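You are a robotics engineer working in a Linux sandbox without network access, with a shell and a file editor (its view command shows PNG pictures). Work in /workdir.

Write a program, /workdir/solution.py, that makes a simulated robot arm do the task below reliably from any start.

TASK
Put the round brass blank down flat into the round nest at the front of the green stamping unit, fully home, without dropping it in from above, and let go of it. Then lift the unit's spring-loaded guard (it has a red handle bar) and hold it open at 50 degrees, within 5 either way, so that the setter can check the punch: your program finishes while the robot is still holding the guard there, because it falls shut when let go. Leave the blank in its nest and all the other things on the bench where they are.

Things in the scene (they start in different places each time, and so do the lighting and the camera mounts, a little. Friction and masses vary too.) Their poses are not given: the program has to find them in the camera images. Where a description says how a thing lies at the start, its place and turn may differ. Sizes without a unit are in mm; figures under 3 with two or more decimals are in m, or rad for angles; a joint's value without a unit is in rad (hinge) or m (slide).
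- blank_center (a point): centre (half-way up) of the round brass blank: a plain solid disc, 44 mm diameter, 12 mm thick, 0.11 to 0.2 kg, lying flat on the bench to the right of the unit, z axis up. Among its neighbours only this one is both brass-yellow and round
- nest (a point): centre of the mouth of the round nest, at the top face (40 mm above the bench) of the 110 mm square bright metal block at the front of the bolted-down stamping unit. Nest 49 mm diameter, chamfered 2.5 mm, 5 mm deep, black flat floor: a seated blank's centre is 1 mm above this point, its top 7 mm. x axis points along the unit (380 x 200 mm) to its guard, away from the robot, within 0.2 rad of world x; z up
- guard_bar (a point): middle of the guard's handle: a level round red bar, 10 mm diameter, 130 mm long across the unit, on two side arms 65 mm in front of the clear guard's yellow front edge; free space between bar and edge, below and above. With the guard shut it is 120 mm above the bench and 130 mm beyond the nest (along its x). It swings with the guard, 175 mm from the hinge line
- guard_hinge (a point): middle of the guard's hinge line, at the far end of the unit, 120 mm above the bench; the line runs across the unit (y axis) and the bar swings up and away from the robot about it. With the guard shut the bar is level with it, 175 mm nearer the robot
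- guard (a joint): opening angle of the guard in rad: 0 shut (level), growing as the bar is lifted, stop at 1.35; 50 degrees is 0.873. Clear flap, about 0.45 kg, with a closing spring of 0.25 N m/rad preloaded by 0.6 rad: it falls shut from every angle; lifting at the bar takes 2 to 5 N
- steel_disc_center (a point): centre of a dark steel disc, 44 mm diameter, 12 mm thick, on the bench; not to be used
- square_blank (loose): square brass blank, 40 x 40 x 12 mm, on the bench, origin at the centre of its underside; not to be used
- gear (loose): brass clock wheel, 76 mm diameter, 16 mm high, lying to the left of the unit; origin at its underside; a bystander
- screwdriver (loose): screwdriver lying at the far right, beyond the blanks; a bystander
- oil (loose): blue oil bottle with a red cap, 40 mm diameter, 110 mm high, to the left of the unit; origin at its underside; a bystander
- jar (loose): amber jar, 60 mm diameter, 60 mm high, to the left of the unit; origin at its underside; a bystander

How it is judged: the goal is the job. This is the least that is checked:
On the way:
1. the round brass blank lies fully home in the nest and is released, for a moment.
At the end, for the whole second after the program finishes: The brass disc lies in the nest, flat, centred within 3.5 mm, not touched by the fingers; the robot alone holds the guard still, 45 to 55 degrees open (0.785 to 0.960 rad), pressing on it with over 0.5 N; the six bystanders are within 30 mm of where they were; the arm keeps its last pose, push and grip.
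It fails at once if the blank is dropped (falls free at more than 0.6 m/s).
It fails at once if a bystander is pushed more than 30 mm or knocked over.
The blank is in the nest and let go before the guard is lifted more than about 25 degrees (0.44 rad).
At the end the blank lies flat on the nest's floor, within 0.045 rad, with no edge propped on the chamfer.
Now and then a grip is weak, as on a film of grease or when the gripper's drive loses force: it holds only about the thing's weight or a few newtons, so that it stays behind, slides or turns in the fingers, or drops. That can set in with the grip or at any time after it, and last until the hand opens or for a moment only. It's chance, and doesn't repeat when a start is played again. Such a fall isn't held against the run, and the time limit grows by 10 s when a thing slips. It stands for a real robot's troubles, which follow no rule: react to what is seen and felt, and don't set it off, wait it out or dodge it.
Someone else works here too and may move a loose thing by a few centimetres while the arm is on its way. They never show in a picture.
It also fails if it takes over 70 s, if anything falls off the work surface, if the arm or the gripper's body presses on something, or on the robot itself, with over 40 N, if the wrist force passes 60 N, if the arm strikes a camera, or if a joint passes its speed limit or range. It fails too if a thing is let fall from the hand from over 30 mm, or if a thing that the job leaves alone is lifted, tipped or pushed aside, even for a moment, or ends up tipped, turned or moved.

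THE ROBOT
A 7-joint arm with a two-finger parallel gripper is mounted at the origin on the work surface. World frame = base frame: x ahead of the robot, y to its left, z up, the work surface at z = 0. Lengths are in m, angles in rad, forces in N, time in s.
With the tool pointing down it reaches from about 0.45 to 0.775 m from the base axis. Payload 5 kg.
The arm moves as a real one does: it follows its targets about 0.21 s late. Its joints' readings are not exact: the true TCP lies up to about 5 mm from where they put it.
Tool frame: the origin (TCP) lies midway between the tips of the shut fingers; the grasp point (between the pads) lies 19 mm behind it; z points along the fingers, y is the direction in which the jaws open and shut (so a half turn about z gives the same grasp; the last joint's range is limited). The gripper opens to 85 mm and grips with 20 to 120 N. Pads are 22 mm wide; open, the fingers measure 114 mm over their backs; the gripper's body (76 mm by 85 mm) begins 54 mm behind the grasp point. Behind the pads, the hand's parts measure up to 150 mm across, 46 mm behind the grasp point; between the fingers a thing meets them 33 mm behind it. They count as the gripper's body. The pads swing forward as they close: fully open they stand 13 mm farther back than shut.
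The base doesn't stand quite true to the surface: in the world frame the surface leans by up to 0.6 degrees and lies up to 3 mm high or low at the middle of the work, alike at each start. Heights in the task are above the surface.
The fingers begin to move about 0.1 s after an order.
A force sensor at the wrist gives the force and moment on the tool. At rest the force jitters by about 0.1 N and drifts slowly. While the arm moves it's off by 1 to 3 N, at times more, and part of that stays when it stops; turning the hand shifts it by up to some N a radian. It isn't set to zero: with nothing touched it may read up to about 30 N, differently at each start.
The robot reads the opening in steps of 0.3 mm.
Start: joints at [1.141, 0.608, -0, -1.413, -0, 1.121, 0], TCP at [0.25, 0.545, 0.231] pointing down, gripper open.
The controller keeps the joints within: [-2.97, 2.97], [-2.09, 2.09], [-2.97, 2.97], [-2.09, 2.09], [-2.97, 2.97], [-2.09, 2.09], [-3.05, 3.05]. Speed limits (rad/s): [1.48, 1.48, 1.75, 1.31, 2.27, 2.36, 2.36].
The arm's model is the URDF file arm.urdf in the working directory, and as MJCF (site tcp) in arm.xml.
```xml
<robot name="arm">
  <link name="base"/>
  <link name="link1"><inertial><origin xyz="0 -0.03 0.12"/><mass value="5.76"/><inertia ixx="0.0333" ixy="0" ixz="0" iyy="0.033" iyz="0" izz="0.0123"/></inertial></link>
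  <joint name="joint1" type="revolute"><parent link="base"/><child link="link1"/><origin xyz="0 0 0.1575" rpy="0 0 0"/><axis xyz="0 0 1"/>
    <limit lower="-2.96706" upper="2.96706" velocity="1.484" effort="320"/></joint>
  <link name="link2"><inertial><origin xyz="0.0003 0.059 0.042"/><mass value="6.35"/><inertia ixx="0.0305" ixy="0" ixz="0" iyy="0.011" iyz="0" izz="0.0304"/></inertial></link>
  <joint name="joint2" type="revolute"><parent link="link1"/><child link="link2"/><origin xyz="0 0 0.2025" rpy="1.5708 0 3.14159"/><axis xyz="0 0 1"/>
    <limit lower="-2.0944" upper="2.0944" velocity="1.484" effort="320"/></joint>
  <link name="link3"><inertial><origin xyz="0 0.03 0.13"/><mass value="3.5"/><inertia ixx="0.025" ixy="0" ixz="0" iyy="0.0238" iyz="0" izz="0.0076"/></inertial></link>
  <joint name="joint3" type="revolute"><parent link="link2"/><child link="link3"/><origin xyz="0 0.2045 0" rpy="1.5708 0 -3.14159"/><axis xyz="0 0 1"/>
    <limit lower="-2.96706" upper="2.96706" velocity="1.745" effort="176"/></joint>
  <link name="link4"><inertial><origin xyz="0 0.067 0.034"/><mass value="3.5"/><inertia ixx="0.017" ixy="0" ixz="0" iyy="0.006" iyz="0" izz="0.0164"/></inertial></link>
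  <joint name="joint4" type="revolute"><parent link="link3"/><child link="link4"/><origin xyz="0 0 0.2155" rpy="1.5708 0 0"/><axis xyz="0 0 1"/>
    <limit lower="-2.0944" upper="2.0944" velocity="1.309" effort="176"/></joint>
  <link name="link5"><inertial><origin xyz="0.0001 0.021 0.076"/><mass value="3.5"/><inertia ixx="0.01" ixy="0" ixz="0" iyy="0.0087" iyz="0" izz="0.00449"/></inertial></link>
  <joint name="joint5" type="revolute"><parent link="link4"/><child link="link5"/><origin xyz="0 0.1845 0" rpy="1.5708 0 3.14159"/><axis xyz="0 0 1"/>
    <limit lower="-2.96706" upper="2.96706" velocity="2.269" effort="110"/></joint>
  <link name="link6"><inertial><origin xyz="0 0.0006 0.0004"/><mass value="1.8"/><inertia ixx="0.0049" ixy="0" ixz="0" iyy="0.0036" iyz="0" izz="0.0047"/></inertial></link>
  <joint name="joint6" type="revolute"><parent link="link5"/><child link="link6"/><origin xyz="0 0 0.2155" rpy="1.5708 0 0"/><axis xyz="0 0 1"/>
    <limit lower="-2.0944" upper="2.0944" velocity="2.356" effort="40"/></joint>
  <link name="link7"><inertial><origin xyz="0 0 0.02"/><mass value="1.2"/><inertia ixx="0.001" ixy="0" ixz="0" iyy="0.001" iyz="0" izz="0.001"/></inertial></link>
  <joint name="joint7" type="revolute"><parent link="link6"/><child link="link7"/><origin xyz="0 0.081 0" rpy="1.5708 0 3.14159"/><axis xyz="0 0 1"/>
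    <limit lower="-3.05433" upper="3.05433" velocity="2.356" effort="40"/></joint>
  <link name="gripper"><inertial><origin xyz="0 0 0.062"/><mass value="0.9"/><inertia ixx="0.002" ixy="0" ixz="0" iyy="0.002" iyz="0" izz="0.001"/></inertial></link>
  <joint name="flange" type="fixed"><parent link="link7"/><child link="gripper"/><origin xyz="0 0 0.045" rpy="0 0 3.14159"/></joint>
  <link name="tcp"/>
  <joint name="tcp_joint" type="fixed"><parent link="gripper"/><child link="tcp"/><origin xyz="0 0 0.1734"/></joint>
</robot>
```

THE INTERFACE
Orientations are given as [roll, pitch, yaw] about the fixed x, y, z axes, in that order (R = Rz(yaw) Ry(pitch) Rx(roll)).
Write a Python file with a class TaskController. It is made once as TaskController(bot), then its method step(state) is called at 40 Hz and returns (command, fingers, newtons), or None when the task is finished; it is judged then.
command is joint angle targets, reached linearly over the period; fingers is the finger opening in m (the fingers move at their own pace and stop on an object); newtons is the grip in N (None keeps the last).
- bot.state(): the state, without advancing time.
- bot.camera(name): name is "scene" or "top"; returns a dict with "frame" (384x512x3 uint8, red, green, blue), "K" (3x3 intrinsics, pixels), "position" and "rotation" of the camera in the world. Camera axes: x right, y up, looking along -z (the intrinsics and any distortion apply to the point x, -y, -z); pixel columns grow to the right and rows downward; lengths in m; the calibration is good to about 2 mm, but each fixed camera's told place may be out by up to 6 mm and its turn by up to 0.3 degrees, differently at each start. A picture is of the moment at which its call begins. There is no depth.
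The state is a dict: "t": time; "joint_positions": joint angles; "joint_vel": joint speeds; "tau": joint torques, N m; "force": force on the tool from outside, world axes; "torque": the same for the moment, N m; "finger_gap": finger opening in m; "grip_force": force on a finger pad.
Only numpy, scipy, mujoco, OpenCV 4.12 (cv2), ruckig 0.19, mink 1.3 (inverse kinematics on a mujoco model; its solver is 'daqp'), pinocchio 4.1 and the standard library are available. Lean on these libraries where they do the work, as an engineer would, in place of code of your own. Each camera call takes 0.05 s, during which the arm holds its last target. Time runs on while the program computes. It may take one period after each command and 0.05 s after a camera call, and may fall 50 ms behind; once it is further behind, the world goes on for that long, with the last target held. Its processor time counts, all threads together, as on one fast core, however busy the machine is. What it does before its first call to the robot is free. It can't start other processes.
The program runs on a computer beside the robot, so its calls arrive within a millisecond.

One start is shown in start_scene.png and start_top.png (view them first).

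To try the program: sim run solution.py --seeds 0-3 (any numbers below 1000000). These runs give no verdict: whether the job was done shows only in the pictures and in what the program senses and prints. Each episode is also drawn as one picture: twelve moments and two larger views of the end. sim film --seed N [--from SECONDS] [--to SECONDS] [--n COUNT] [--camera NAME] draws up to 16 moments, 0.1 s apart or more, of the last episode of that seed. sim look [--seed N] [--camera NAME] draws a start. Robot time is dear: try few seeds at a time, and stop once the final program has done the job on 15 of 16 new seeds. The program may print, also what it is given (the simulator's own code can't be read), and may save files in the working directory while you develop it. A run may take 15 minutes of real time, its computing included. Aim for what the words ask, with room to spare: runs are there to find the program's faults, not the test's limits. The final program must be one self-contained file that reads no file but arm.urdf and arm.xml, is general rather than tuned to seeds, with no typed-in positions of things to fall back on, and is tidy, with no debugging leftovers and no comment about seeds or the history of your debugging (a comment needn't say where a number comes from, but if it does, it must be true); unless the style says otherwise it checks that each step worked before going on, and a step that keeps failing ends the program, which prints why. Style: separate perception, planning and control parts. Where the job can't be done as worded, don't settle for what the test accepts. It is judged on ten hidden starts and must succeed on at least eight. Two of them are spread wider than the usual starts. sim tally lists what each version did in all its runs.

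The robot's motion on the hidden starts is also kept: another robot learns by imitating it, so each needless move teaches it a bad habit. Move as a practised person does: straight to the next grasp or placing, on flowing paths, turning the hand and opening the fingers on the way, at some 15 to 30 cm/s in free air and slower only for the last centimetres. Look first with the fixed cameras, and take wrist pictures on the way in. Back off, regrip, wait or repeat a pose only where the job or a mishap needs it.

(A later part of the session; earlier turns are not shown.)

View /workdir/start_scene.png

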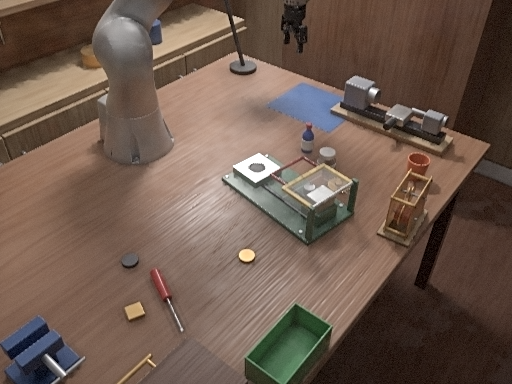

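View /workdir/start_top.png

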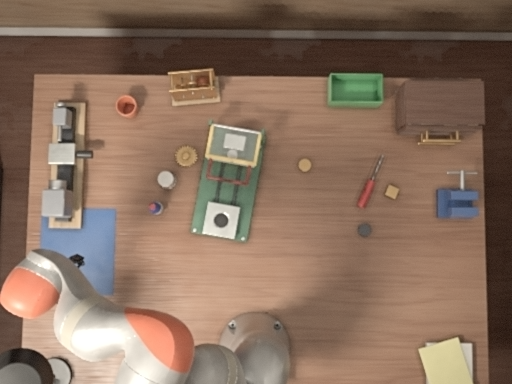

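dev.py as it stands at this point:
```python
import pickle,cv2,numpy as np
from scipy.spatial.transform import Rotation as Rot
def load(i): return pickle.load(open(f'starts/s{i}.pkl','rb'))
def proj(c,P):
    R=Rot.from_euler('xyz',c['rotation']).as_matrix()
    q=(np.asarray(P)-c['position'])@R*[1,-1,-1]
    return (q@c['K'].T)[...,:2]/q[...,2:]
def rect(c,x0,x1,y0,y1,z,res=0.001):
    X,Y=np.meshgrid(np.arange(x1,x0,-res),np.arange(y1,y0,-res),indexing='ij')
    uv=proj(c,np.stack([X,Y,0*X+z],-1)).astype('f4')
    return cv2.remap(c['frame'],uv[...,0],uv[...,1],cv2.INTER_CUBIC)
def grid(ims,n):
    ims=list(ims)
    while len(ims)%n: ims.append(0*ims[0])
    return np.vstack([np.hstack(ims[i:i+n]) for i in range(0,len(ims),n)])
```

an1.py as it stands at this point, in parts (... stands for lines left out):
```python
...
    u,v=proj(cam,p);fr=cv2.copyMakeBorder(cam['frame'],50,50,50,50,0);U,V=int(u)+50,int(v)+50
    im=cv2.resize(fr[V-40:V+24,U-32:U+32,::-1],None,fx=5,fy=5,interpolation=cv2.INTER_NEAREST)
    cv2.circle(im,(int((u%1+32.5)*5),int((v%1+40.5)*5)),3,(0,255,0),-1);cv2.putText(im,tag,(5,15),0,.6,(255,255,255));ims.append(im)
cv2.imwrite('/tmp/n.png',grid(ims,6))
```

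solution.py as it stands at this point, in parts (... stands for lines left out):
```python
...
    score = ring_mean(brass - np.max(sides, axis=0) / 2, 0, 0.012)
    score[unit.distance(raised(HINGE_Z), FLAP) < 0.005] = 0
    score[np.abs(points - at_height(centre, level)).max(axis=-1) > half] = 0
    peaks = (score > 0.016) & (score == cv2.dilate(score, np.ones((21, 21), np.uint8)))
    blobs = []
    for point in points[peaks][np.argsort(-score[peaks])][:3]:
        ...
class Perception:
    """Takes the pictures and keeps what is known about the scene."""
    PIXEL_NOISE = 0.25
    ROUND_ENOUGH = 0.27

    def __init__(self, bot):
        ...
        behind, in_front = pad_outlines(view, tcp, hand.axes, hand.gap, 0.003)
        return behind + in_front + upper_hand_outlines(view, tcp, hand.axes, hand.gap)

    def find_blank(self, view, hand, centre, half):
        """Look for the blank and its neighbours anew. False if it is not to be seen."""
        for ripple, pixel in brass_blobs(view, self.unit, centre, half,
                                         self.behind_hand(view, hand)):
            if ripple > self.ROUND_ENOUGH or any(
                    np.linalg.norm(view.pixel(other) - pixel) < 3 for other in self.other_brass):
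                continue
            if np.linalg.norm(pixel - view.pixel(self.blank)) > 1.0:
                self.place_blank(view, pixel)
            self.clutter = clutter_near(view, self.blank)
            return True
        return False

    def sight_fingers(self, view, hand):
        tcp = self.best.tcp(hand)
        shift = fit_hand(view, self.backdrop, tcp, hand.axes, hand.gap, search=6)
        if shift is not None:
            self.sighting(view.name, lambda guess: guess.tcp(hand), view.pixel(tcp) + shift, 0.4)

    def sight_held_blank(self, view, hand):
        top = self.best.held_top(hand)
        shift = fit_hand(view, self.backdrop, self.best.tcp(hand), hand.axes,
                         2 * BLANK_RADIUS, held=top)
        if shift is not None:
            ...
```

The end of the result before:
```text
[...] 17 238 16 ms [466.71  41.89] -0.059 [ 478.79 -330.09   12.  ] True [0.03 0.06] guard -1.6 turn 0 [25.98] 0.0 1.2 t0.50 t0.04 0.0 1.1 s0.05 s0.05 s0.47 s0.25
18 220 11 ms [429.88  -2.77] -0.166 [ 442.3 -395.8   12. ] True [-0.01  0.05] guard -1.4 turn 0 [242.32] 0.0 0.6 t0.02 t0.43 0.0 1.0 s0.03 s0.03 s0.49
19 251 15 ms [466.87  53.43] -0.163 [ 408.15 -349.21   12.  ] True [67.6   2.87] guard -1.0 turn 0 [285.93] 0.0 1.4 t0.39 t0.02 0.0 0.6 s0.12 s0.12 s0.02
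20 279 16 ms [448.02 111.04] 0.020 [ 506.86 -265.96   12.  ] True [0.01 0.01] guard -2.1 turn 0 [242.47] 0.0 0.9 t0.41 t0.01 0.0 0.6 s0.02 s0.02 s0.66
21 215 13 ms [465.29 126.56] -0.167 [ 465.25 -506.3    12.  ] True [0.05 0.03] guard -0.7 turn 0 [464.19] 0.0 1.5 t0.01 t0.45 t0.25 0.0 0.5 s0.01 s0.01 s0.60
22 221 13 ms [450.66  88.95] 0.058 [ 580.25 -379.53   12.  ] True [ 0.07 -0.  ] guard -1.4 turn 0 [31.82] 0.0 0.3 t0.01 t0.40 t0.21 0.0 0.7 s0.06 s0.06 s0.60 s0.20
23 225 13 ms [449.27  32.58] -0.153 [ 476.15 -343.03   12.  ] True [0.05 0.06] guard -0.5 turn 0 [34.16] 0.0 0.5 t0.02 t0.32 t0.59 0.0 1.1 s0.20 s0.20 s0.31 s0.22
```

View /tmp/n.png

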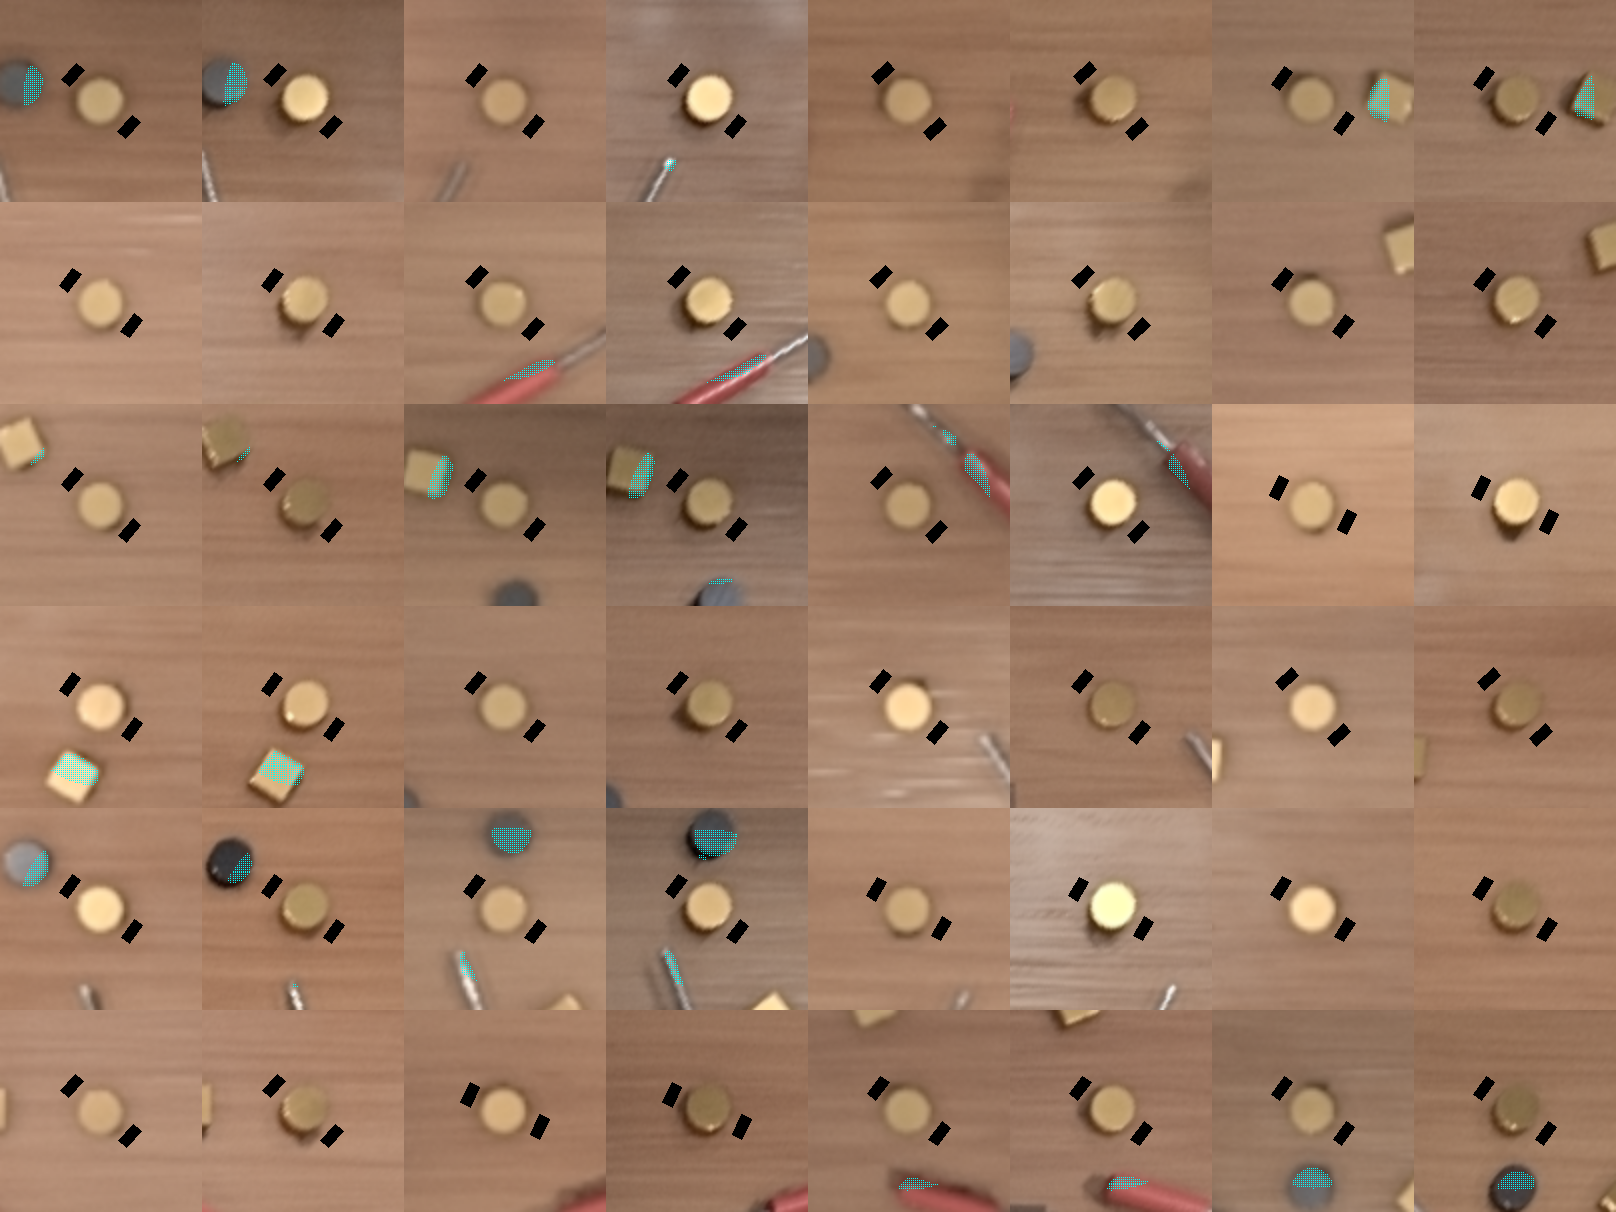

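```bash
cd /workdir; python - <<'E'
s=open('solution.py').read()
s=s.replace("peaks = (score > 0.016) & (score == cv2.dilate(score, np.ones((21, 21), np.uint8)))",
"peaks = score == cv2.dilate(score, np.ones((21, 21), np.uint8))\n    peaks &= score > max(0.018, min(0.6 * score.max(), 0.028))")
a=s.index("    def find_blank(");b=s.index("    def sight_fingers")
s=s[:a]+'''    def find_blank(self, view, hand, centre, half):
        """Look for the blank and its neighbours anew. False if it is not to be seen.

        From the side the square blank can pass for round, so what has not moved keeps its name.
        """
        def shows(point, pixel, within):
            return np.linalg.norm(view.pixel(point) - pixel) < within

        blobs = [(ripple, pixel) for ripple, pixel
                 in brass_blobs(view, self.unit, centre, half, self.behind_hand(view, hand))
                 if not any(shows(other, pixel, 3) for other in self.other_brass)]
        if any(shows(self.blank, pixel, 1) for _, pixel in blobs):
            self.other_brass += [view.point(pixel, BLANK_HEIGHT) for _, pixel in blobs
                                 if not shows(self.blank, pixel, 10)]
        elif blobs and blobs[0][0] < self.ROUND_ENOUGH:
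            self.place_blank(view, blobs[0][1])
        else:
            return False
        self.clutter = clutter_near(view, self.blank)
        return True

'''+s[b:]
s=s.replace("ROUND_ENOUGH = 0.27","ROUND_ENOUGH = 0.3")
open('solution.py','w').write(s)
E
cat > hooks.py <<'E'

# ---- development hooks ----
import pickle as _pk, time as _tm
np.set_printoptions(precision=1,suppress=True,linewidth=200)
_L={'ticks':[],'pics':[],'upd':[],'ev':[]};_C=[None]
def _t(): return _C[0].arm.state['t']
_up=Belief.update
def _up2(s,model,meas,noise,gate=5.):
    import sys;n=sys._getframe(1).f_code.co_name
    if n=='sighting': n=sys._getframe(2).f_code.co_name
    e=np.atleast_1d(model(s.best));r=meas-e;ok=_up(s,model,meas,noise,gate)
    _L['upd'].append((_t(),n,r,ok,s.best.values.copy()))
    if _t()>0: _L['ev'].append('%.1f %s %s%s'%(_t(),n.replace('sight_',''),np.round(r*(1e3 if len(r)==1 else 1),2).tolist(),'' if ok else ' REJ'))
    return ok
Belief.update=_up2
_pic=Perception.picture
def _pic2(s,name='scene'):
    v=_pic(s,name);_L['pics'].append((_t(),name,v.frame.astype('u1'),_C[0].arm.hand,s.best.values.copy()));return v
Perception.picture=_pic2
_se=Perception.seating_error
def _se2(s,v,h):
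    e=_se(s,v,h);_L['ev'].append('seat_err %.1f'%(e*1e3));return e
Perception.seating_error=_se2
_Base=TaskController
class TaskController(_Base):
    def __init__(s,bot): super().__init__(bot);_C[0]=s
    def step(s,st):
        t=_tm.process_time()
        try: r=super().step(st)
        except Exception:
            import traceback;traceback.print_exc();r=None
        a=s.arm;_L['ticks'].append(dict(st,tcp=a.hand.position,pose=a.pose.copy(),give=a.give.copy(),cpu=_tm.process_time()-t,opening=a.opening))
        if r is None:
            e=s.eyes;_L.update(told=e.told,backdrop=e.backdrop,yaw=e.yaw,values=e.best.values)
            _pic2(e);_pk.dump(_L,open('data/last_%d.pkl'%round(e.told['top'][1][0]*1e6),'wb'))
            print(' | '.join(_L['ev']));print('id',round(e.told['top'][1][0]*1e6),'nest',e.best['nest']*1e3,'blank',e.blank*1e3,'bench',e.best['bench']*1e3,'arm',e.best['arm']*1e3,'held',e.best['held']*1e3,'give',a.give*1e3,'cpu',np.sort([k['cpu'] for k in _L['ticks']])[::-1][:4]*1e3)
        return r
E
cat > go.sh <<'E'
cat solution.py hooks.py $2 > dev_run.py; sim run dev_run.py --seeds $1
E
OMP_NUM_THREADS=1 python offline.py | cut -d']' -f5- | tr '\n' ';'; echo; sh go.sh 0
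```

```text
 0.0 0.9 t0.02 t0.36 0.0 1.1 s0.03 s0.48 s0.03; 0.0 1.3 t0.39 t0.05 0.0 1.2 s0.03 s0.42 s0.03; 0.0 1.0 t0.03 t0.47 0.0 0.3 s0.09 s0.09 s0.48; 0.0 0.3 t0.41 t0.03 0.0 1.0 s0.05 s0.21 s0.05 s0.21; 0.0 0.6 t0.07 t0.35 0.0 1.4 s0.08 s0.08 s0.48; 0.0 0.5 t0.45 t0.06 0.0 1.1 s0.03 s0.67 s0.03; 0.0 0.6 t0.37 t0.01 0.0 0.4 s0.13 s0.56 s0.13; 0.0 0.8 t0.03 t0.51 0.0 0.2 s0.09 s0.09 s0.48; 0.0 1.5 t0.05 t0.44 0.0 0.9 s0.02 s0.22 s0.02 s0.22; 0.0 1.1 t0.04 t0.36 0.0 0.5 s0.47 s0.09 s0.47 s0.09; 0.0 0.9 t0.01 t0.41 0.0 1.0 s0.01 s0.45 s0.01; 0.0 0.8 t0.44 t0.05 0.0 0.7 s0.05 s0.52 s0.05; 0.0 1.6 t0.40 t0.03 0.0 0.4 s0.52 s0.11 s0.52 s0.11; 0.0 1.5 t0.40 t0.04 0.0 0.6 s0.07 s0.64 s0.07; 0.0 0.8 t0.46 t0.03 0.0 0.8 s0.04 s0.20 s0.04; 0.0 0.3 t0.01 t0.37 0.0 0.3 s0.09 s0.34 s0.09; 0.0 1.7 t0.37 t0.01 0.0 1.4 s0.02 s0.02 s0.53; 0.0 1.2 t0.50 t0.04 0.0 1.1 s0.05 s0.05 s0.47; 0.0 0.6 t0.02 t0.43 0.0 1.0 s0.03 s0.03 s0.49; 0.0 1.4 t0.39 t0.02 0.0 0.6 s0.12 s0.12 s0.02; 0.0 0.9 t0.41 t0.01 0.0 0.6 s0.02 s0.02 s0.66; 0.0 1.5 t0.01 t0.45 0.0 0.5 s0.01 s0.01 s0.60; 0.0 0.3 t0.01 t0.40 0.0 0.7 s0.06 s0.06 s0.60; 0.0 0.5 t0.02 t0.32 0.0 1.1 s0.20 s0.20 s0.31;
seed 0: ran (15.2 s, 0.12 s of it while the program computed)
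  peaks (forces smoothed over 0.04 s; joint_speed as a share of its limit): {'wrist_N': 42.28, 'joint_speed': 0.57}
  printed:
    Done: blank seated, guard held at 49.6 degrees.
    3.6 fingers [-2.92, -2.79] | 4.0 fingers [1.36, 1.66] | 4.7 fingertips_touched [-4.04] | 6.9 held_blank [1.53, 0.0] | 7.3 held_blank [0.38, -0.27] | 9.1 blank_touched [0.52] | seat_err 1.3
    id 375495 nest [467.4  86. ] blank [ 534.7 -244.1   12. ] bench [ 1.3  0.7 -3.2] arm [ 0.6 -1.7  0.4 -0.9 -1.8 -1.5] held [-0.6 -0.4 -7.5] give [-11.5   2.3   1.9] cpu [302.9  19.2  16.6  16.5]
seed 0 drawn, picture: /workdir/pics/film_29_0.png
1 run
```

View /workdir/pics/film_29_0.png

```bash
cd /workdir; cat > viz.py <<'E'
import sys,glob
from dev import *
import solution as S
sys.modules['__main__'].Hand=S.Hand
class U(pickle.Unpickler):
    def find_class(s,m,n): return getattr(S,n) if n=='Hand' else super().find_class(m,n)
def L(id): return U(open(f'data/last_{id}.pkl','rb')).load()
def crops(d,Z=6):
    ims=[];est=S.Estimate(d['values'])
    for t,name,fr,hand,vals in d['pics'][2:]:
        v=S.View(name,fr,est.camera(name,d['told'][name]));tcp=est.tcp(hand);u0,v0=(v.pixel(tcp)-[26,28]).astype(int)
        im=cv2.resize(cv2.copyMakeBorder(fr,60,60,60,60,0)[v0+60:v0+108,u0+60:u0+112,::-1],None,fx=Z,fy=Z,interpolation=cv2.INTER_CUBIC)
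        def dr(o,c): cv2.polylines(im,[((S.hull(o)-[u0,v0]+.5)*Z).astype('i4')],True,c,1)
        held=.037<hand.gap<.046;b,f=S.pad_outlines(v,tcp,hand.axes,.044 if held else hand.gap)
        for o in b+f: dr(o,(0,255,0))
        for o in S.upper_hand_outlines(v,tcp,hand.axes,hand.gap): dr(o,(255,100,0))
        if held: dr(S.blank_outlines(v,est.held_top(hand))[1],(0,0,255))
        dr(v.pixel(S.circle(S.at_height(est['nest'],.04),.027)),(255,0,255))
        cv2.putText(im,'%.1f'%t,(3,14),0,.5,(255,255,255));ims.append(im)
    return ims
if __name__=='__main__':
    ims=[]
    for id in sys.argv[1:]:
        c=crops(L(id));ims+=c+[0*c[0]]*(-len(c)%7)
    cv2.imwrite('/tmp/n.png',grid(ims,7))
E
cat > tr.py <<'E'
from viz import *
np.set_printoptions(precision=1,suppress=True,linewidth=200)
d=L(sys.argv[1]);a,b,k=map(float,sys.argv[2:5]);T=d['ticks'];f0=T[0]['force']
for i,l in enumerate(T):
    if a<=l['t']<=b and i%k==0: print('%.2f'%l['t'],l['pose'][:3]*1e3,l['tcp']*1e3,'v %.0f'%(np.linalg.norm(l['tcp']-T[i-1]['tcp'])/(l['t']-T[i-1]['t'])*1e3),'F',l['force']-f0,'gap %.1f %.1f'%(l['finger_gap']*1e3,l['grip_force']),l['give']*1e3)
E
python viz.py 375495; python tr.py 375495 3.4 16 4
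```

View /tmp/n.png

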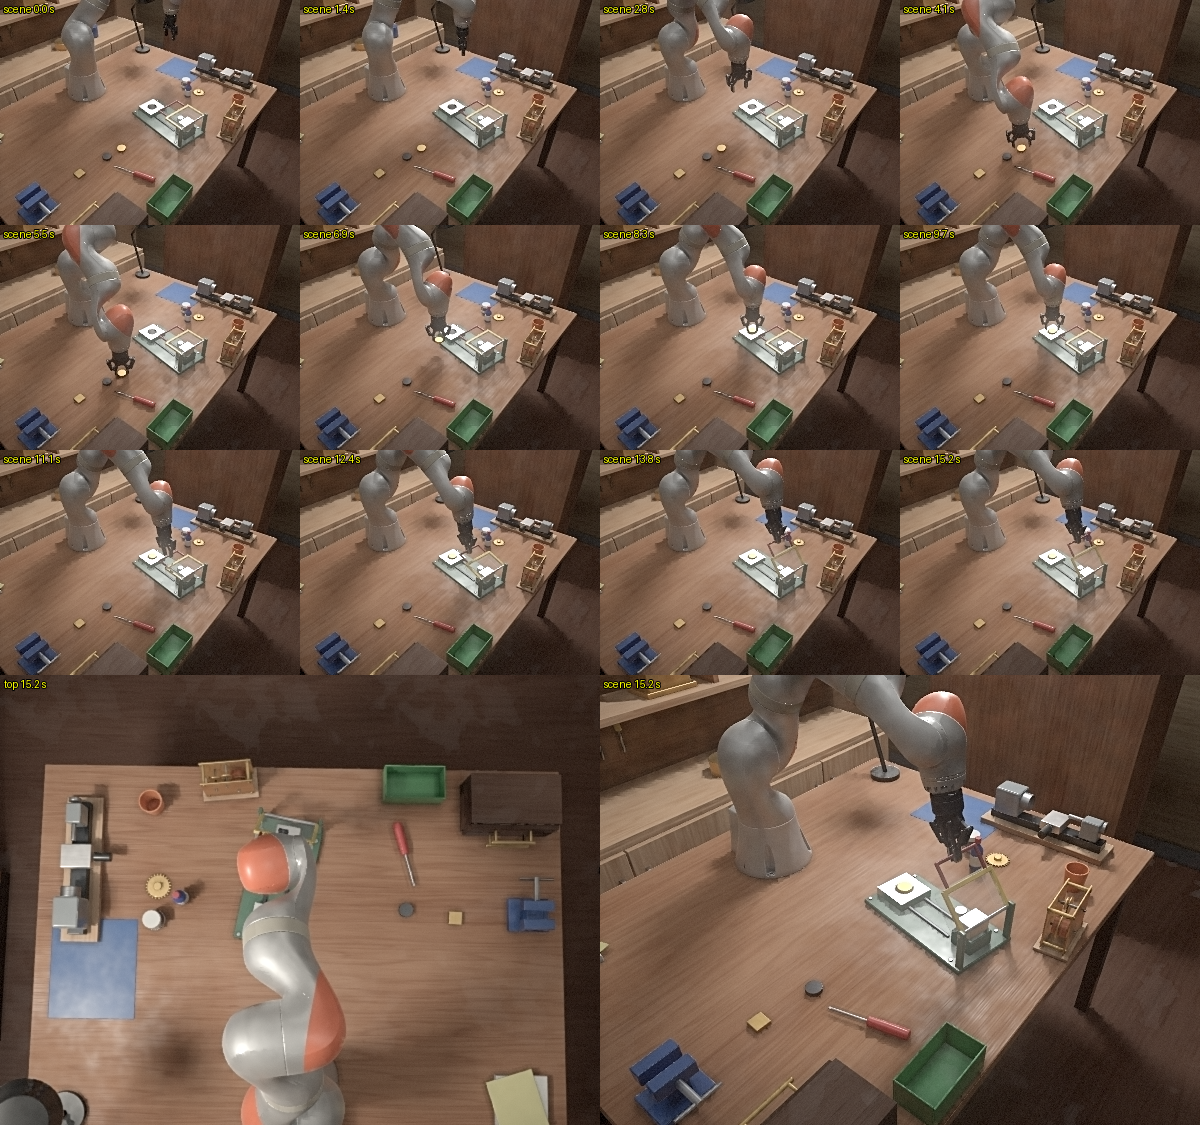

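```text
3.48 [ 519.1 -217.6  112.3] [ 506.4 -174.1  154.5] v 274 F [ 1.4 -2.7  0.5] gap 66.0 0.0 [0. 0. 0.]
3.62 [ 523.6 -231.4   73. ] [ 515.7 -203.4  127.2] v 270 F [ 0.7 -4.2 -2.1] gap 66.0 0.0 [0. 0. 0.]
3.73 [ 527.  -236.2   46.5] [ 520.  -217.1  105. ] v 271 F [ 0.3 -3.4  0.7] gap 66.0 0.0 [0. 0. 0.]
3.83 [ 534.1 -238.8   20.5] [ 523.4 -226.9   79.8] v 271 F [ 2.1 -3.4  0.2] gap 66.0 0.0 [0. 0. 0.]
3.98 [ 536.4 -239.6    3.9] [ 529.7 -235.1   43.6] v 220 F [ 0.9 -3.  -0.6] gap 66.0 0.0 [0. 0. 0.]
4.08 [ 534.2 -239.3   -1.7] [ 533.3 -237.6   24.8] v 175 F [ 2.2 -3.2 -0.4] gap 66.0 0.0 [0. 0. 0.]
4.17 [ 533.5 -239.    -2.9] [ 534.5 -238.7   11.2] v 113 F [ 1.5 -3.2 -1.1] gap 66.0 0.0 [0. 0. 0.]
4.28 [ 533.5 -239.    -3.6] [ 534.1 -238.9    3.4] v 60 F [ 1.4 -2.6 -0.5] gap 66.0 0.0 [0. 0. 0.]
4.38 [ 533.5 -239.    -4.3] [ 533.7 -239.    -0.5] v 29 F [ 0.8 -2.2 -0.5] gap 66.0 0.0 [0. 0. 0.]
4.47 [ 533.5 -239.    -5. ] [ 533.6 -239.    -2.5] v 16 F [ 1.3 -2.1 -0.5] gap 66.0 0.0 [0. 0. 0.]
4.58 [ 533.5 -239.    -5.7] [ 533.5 -239.    -3.7] v 10 F [ 1.1 -2.4 -0.2] gap 66.0 0.0 [0. 0. 0.]
4.67 [ 533.5 -239.    -6.4] [ 533.5 -239.    -4.6] v 8 F [ 1.  -2.5 -0.2] gap 66.0 0.0 [0. 0. 0.]
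4.78 [ 533.7 -239.2   -3.6] [ 533.5 -239.    -4.9] v 1 F [-4.7  0.4 24.2] gap 66.0 12.1 [0. 0. 0.]
4.88 [ 534.8 -240.3    0.5] [ 533.5 -239.    -4.6] v 4 F [ 0.1 -1.7  0.3] gap 66.0 0.3 [0. 0. 0.]
4.97 [ 535.9 -241.4    5. ] [ 533.9 -239.4   -3.1] v 25 F [ 1.  -2.6 -0.7] gap 66.0 0.0 [0. 0. 0.]
5.08 [ 536.2 -241.7    6.2] [ 534.7 -240.2    0.2] v 38 F [ 1.2 -2.8 -0.6] gap 66.0 0.0 [0. 0. 0.]
5.17 [ 536.2 -241.7    6.2] [ 535.5 -241.     3.3] v 28 F [ 0.9 -3.2  0.1] gap 66.0 0.0 [0. 0. 0.]
5.28 [ 536.2 -241.7    6.2] [ 536.  -241.4    5. ] v 13 F [ 1.1 -2.8 -0.1] gap 63.6 0.0 [0. 0. 0.]
5.38 [ 536.2 -241.7    6.2] [ 536.1 -241.6    5.7] v 5 F [ 1.1 -2.3 -0.1] gap 49.2 0.0 [0. 0. 0.]
5.47 [ 536.2 -241.7    6.2] [ 536.3 -241.7    6.2] v 3 F [-0.6 -2.   7.1] gap 41.3 39.4 [0. 0. 0.]
5.58 [ 536.2 -241.7    6.6] [ 536.3 -241.7    6.3] v 0 F [ 0.1 -2.2  4.6] gap 41.3 39.7 [0. 0. 0.]
5.67 [ 536.2 -241.6   10.6] [ 536.3 -241.7    6.4] v 2 F [ 1.2 -2.5  0.9] gap 41.3 40.2 [0. 0. 0.]
5.78 [ 535.8 -240.2   20.3] [ 536.1 -241.6    7.4] v 20 F [ 1.2 -2.7 -2.3] gap 41.3 40.6 [0. 0. 0.]
5.88 [ 533.9 -234.5   35. ] [ 536.  -241.2   11.7] v 59 F [ 1.5 -3.2 -2.5] gap 41.3 40.6 [0. 0. 0.]
5.97 [ 529.2 -220.    50.3] [ 535.3 -239.2   20.5] v 110 F [ 1.8 -3.9 -2.1] gap 41.3 40.6 [0. 0. 0.]
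6.08 [ 522.2 -198.6   60.5] [ 533.4 -232.8   33. ] v 161 F [ 1.6 -3.4 -1.6] gap 41.3 40.6 [0. 0. 0.]
6.17 [ 514.6 -175.4   65.5] [ 529.5 -219.8   45.8] v 201 F [ 1.  -4.1  0.1] gap 41.3 40.6 [0. 0. 0.]
6.28 [ 506.9 -151.7   67.4] [ 523.8 -201.4   55.7] v 225 F [ 0.3 -3.3 -0.8] gap 41.3 40.6 [0. 0. 0.]
6.38 [ 499.9 -127.7   68.7] [ 517.  -179.9   62. ] v 238 F [ 1.7 -3.1 -1.4] gap 41.3 40.6 [0. 0. 0.]
6.47 [ 493.7 -103.5   69.8] [ 509.9 -157.    65.5] v 245 F [ 0.4 -2.6 -1.2] gap 41.3 40.6 [0. 0. 0.]
6.58 [488.3 -79.1  70.6] [ 503.  -133.4   67.7] v 248 F [ 0.  -3.2 -1.5] gap 41.3 40.6 [0. 0. 0.]
6.67 [483.8 -54.5  71.2] [ 496.7 -109.4   69.1] v 249 F [ 1.2 -3.  -1.2] gap 41.3 40.6 [0. 0. 0.]
6.78 [480.2 -29.8  71.6] [491.2 -85.1  70.1] v 249 F [ 0.5 -3.1 -1.9] gap 41.3 40.6 [0. 0. 0.]
6.92 [476.2   7.4  71.8] [484.4 -47.8  71.2] v 250 F [-0.2 -0.5 -0.7] gap 41.3 40.6 [0. 0. 0.]
7.03 [472.5  30.6  71.1] [481.  -23.9  71.5] v 247 F [ 1.1 -3.4 -1.4] gap 41.3 40.6 [0. 0. 0.]
7.12 [469.9  53.7  68.7] [477.8   0.4  71.5] v 243 F [ 0.5 -2.1 -0.4] gap 41.3 40.6 [0. 0. 0.]
7.22 [468.1  75.8  62.9] [474.5  24.1  70.6] v 237 F [ 1.  -2.1 -1.5] gap 41.3 40.6 [0. 0. 0.]
7.38 [467.1  85.8  54.4] [470.8  56.2  66.6] v 187 F [ 1.4 -1.6 -1.2] gap 41.3 40.6 [0. 0. 0.]
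7.47 [466.8  86.6  50.2] [469.1  71.2  61.8] v 140 F [ 0.8 -0.7 -1.4] gap 41.3 40.6 [0. 0. 0.]
7.58 [466.8  86.6  49.3] [467.9  79.9  56.4] v 83 F [ 1.2 -1.3 -2.6] gap 41.3 40.6 [0. 0. 0.]
7.67 [466.8  86.6  48.6] [467.2  83.9  52.6] v 42 F [ 0.6 -2.1 -2.1] gap 41.3 40.6 [0. 0. 0.]
7.78 [466.8  86.6  47.9] [466.9  85.5  50.4] v 21 F [ 1.1 -2.2 -1.9] gap 41.3 40.6 [0. 0. 0.]
7.88 [466.8  86.6  47.2] [466.8  86.2  49.1] v 12 F [ 1.2 -2.2 -1.7] gap 41.3 40.6 [0. 0. 0.]
7.97 [466.8  86.6  46.5] [466.8  86.4  48.2] v 9 F [ 0.9 -2.7 -1.8] gap 41.3 40.6 [0. 0. 0.]
8.07 [466.8  86.6  45.8] [466.8  86.6  47.4] v 8 F [ 1.3 -2.3 -1.7] gap 41.3 40.6 [0. 0. 0.]
8.18 [466.8  86.6  45.1] [466.8  86.6  46.7] v 7 F [ 1.1 -2.4 -1.6] gap 41.3 40.6 [0. 0. 0.]
8.28 [466.8  86.6  44.4] [466.8  86.6  45.9] v 7 F [ 1.2 -2.6 -1.6] gap 41.3 40.6 [0. 0. 0.]
8.38 [466.8  86.6  43.7] [466.8  86.6  45.2] v 7 F [ 1.  -2.9 -1.7] gap 41.3 40.6 [0. 0. 0.]
8.47 [466.8  86.6  43. ] [466.8  86.6  44.5] v 7 F [ 0.9 -2.8 -1.3] gap 41.3 40.6 [0. 0. 0.]
8.57 [466.8  86.6  42.3] [466.8  86.6  43.8] v 7 F [ 1.  -2.8 -1.7] gap 41.3 40.6 [0. 0. 0.]
8.68 [466.8  86.6  41.6] [466.8  86.6  43.1] v 7 F [ 1.  -2.8 -1.8] gap 41.3 40.6 [0. 0. 0.]
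8.78 [466.8  86.6  40.9] [466.8  86.6  42.4] v 7 F [ 1.5 -2.7 -1.7] gap 41.3 40.6 [0. 0. 0.]
8.88 [466.8  86.6  40.2] [466.8  86.6  41.7] v 7 F [ 0.9 -2.8 -1.9] gap 41.3 40.6 [0. 0. 0.]
8.97 [466.8  86.6  39.5] [466.8  86.6  41. ] v 7 F [ 1.  -3.1 -1.4] gap 41.3 40.6 [0. 0. 0.]
9.07 [466.8  86.6  38.8] [466.8  86.6  40.3] v 7 F [ 0.9 -2.9 -1.5] gap 41.3 40.6 [0. 0. 0.]
9.18 [466.8  86.6  40.4] [466.8  86.6  39.8] v 4 F [-2.6 -3.7 17.3] gap 41.3 42.5 [0. 0. 0.]
9.28 [466.8  86.6  40.4] [466.8  86.6  39.8] v 1 F [ 0.7 -2.6  0.3] gap 47.1 0.0 [0. 0. 0.]
9.38 [466.8  86.6  42. ] [466.8  86.6  40.1] v 3 F [ 1.1 -2.7  0.2] gap 56.1 0.0 [0. 0. 0.]
9.47 [466.9  86.6  48.9] [466.8  86.6  40.6] v 10 F [ 1.1 -2.8 -0.2] gap 56.1 0.0 [0. 0. 0.]
9.57 [467.3  86.5  61.8] [466.7  86.6  43.2] v 39 F [ 1.2 -2.8 -1. ] gap 56.1 0.0 [0. 0. 0.]
9.68 [468.5  86.3  78.5] [466.9  86.5  49.8] v 84 F [ 1.3 -3.4 -0.5] gap 56.1 0.0 [0. 0. 0.]
9.78 [470.8  85.9  95.6] [467.5  86.5  61.1] v 128 F [ 1.  -2.5 -0.8] gap 56.1 0.0 [0. 0. 0.]
9.88 [474.4  85.2 112.4] [468.9  86.4  75.6] v 154 F [ 0.6 -2.4 -0.3] gap 56.1 0.0 [0. 0. 0.]
9.97 [481.6  83.8 132.6] [471.2  85.9  91.5] v 165 F [-0.4 -2.2 -0.5] gap 56.1 0.0 [0. 0. 0.]
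10.12 [493.2  81.6 150.6] [477.2  84.8 116.1] v 161 F [ 0.9 -2.2 -1. ] gap 56.1 0.0 [0. 0. 0.]
10.22 [506.6  79.1 161.1] [483.5  83.6 131.4] v 169 F [-1.3 -1.9  0.7] gap 50.2 0.0 [0. 0. 0.]
10.32 [522.6  76.  166.2] [492.8  81.8 145.1] v 166 F [ 0.5 -3.2  0.7] gap 40.2 0.0 [0. 0. 0.]
10.43 [539.5  72.8 166.7] [505.1  79.4 155.5] v 163 F [ 0.1 -2.9  1.3] gap 39.9 0.0 [0. 0. 0.]
10.53 [556.   69.7 162.7] [519.8  76.6 161.7] v 162 F [-0.2 -3.6  1.8] gap 39.9 0.0 [0. 0. 0.]
10.62 [570.4  66.9 153.8] [535.6  73.5 163.5] v 162 F [ 0.6 -4.   1.1] gap 39.9 0.0 [0. 0. 0.]
10.72 [581.9  64.7 141.2] [551.3  70.6 160.8] v 162 F [ 0.4 -3.9  1.4] gap 39.9 0.0 [0. 0. 0.]
10.82 [590.5  63.  126.5] [565.5  67.9 153.7] v 162 F [-0.3 -4.6  0.6] gap 39.9 0.0 [0. 0. 0.]
10.93 [596.   61.9 113.1] [577.5  65.7 142.9] v 164 F [ 0.5 -4.3  0.1] gap 39.9 0.0 [0. 0. 0.]
11.03 [598.8  61.4 104.7] [586.7  63.9 130. ] v 154 F [ 0.6 -4.2  0.5] gap 39.9 0.0 [0. 0. 0.]
11.12 [599.6  61.2 101.8] [592.9  62.6 118.1] v 121 F [-0.3 -3.9 -0.5] gap 39.9 0.0 [0. 0. 0.]
11.22 [599.7  61.2 101.7] [596.5  61.8 109.6] v 75 F [ 0.1 -3.2 -0.7] gap 39.9 0.0 [0. 0. 0.]
11.32 [599.7  61.2 101.7] [598.3  61.4 105. ] v 36 F [-0.7 -3.6 -0.4] gap 39.9 0.0 [0. 0. 0.]
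11.43 [599.7  61.2 101.7] [599.1  61.3 103. ] v 15 F [-0.1 -3.7 -0.6] gap 34.1 0.0 [0. 0. 0.]
11.53 [599.7  61.2 101.7] [598.4  61.3 101.8] v 44 F [-38.5   9.9   1.8] gap 19.6 19.3 [-0.2  0.  -0.1]
11.62 [599.7  61.2 101.7] [596.3  61.7 100.3] v 5 F [-40.3   8.1   6.1] gap 15.5 19.2 [-1.2  0.2 -0.3]
11.72 [599.7  61.2 102. ] [596.   61.9 100.1] v 5 F [-40.1   8.6   6.8] gap 14.8 19.3 [-2.1  0.4 -0.5]
11.82 [599.7  61.2 106. ] [595.3  62.  100. ] v 8 F [-40.3   8.7   6.1] gap 13.1 19.4 [-3.1  0.6 -0.5]
11.93 [600.2  61.1 115.5] [594.4  62.2 100.9] v 20 F [-38.7   8.9  -0.1] gap 11.4 19.5 [-4.1  0.8 -0.5]
12.03 [601.5  60.8 127.4] [593.4  62.3 104.9] v 57 F [-38.3   9.2  -3.9] gap 9.3 19.8 [-5.1  1.  -0.5]
12.12 [603.7  60.4 139.2] [593.6  62.4 113. ] v 92 F [-31.9   7.5  -1.8] gap 9.3 19.6 [-6.1  1.2 -0.4]
12.22 [606.6  59.8 150.8] [594.3  62.2 123.4] v 110 F [-28.4   6.2   0.1] gap 9.3 19.5 [-7.   1.4 -0.3]
12.32 [610.3  59.1 162.2] [595.8  62.  134.8] v 117 F [-23.4   5.4   0.5] gap 9.3 19.5 [-7.8  1.6 -0.2]
12.43 [614.7  58.2 173.3] [598.1  61.6 146.5] v 120 F [-18.4   4.5   0.4] gap 9.3 19.5 [-8.4  1.7 -0.1]
12.53 [619.9  57.2 184.1] [601.2  61.1 158.1] v 121 F [-13.9   4.2   0.2] gap 9.3 19.5 [-8.8  1.8  0. ]
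12.62 [625.8  56.  194.5] [605.1  60.4 169.4] v 120 F [-11.5   3.4   0.4] gap 9.3 19.5 [-9.1  1.8  0.1]
12.72 [632.4  54.7 204.4] [609.7  59.6 180.4] v 119 F [-11.7   3.8   1.6] gap 9.3 19.5 [-9.3  1.9  0.2]
12.82 [639.6  53.3 213.9] [615.   58.6 191. ] v 118 F [-14.3   5.    3.6] gap 9.3 19.7 [-9.6  1.9  0.4]
12.93 [647.4  51.7 222.8] [621.   57.5 201.1] v 118 F [-17.6   5.4   6.8] gap 9.3 20.1 [-10.    2.    0.7]
13.03 [655.2  50.2 230.7] [627.6  56.3 210.9] v 119 F [-19.8   5.8  10.5] gap 9.3 20.4 [-10.6   2.1   1.1]
13.12 [660.   49.2 235. ] [634.8  54.9 220.3] v 116 F [-19.1   6.8  12.5] gap 9.3 20.3 [-11.1   2.2   1.5]
13.22 [661.1  49.  235.9] [641.5  53.7 228.1] v 93 F [-10.3   5.9   6. ] gap 9.3 19.5 [-11.5   2.3   1.9]
13.32 [661.1  49.  235.9] [646.   52.8 233.2] v 53 F [ 2.3  5.  -6.1] gap 9.3 19.4 [-11.5   2.3   1.9]
13.43 [661.1  49.  235.9] [648.3  52.4 235.6] v 23 F [  9.7   5.6 -14.6] gap 9.3 19.3 [-11.5   2.3   1.9]
13.53 [661.1  49.  235.9] [649.2  52.2 236.6] v 9 F [ 12.8   5.4 -18.9] gap 9.3 19.2 [-11.5   2.3   1.9]
13.62 [661.1  49.  235.9] [649.5  52.1 237. ] v 4 F [ 14.4   5.2 -21.1] gap 9.3 19.2 [-11.5   2.3   1.9]
13.72 [661.1  49.  235.9] [649.7  52.1 237.1] v 1 F [ 14.9   4.9 -21.9] gap 9.3 19.2 [-11.5   2.3   1.9]
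```

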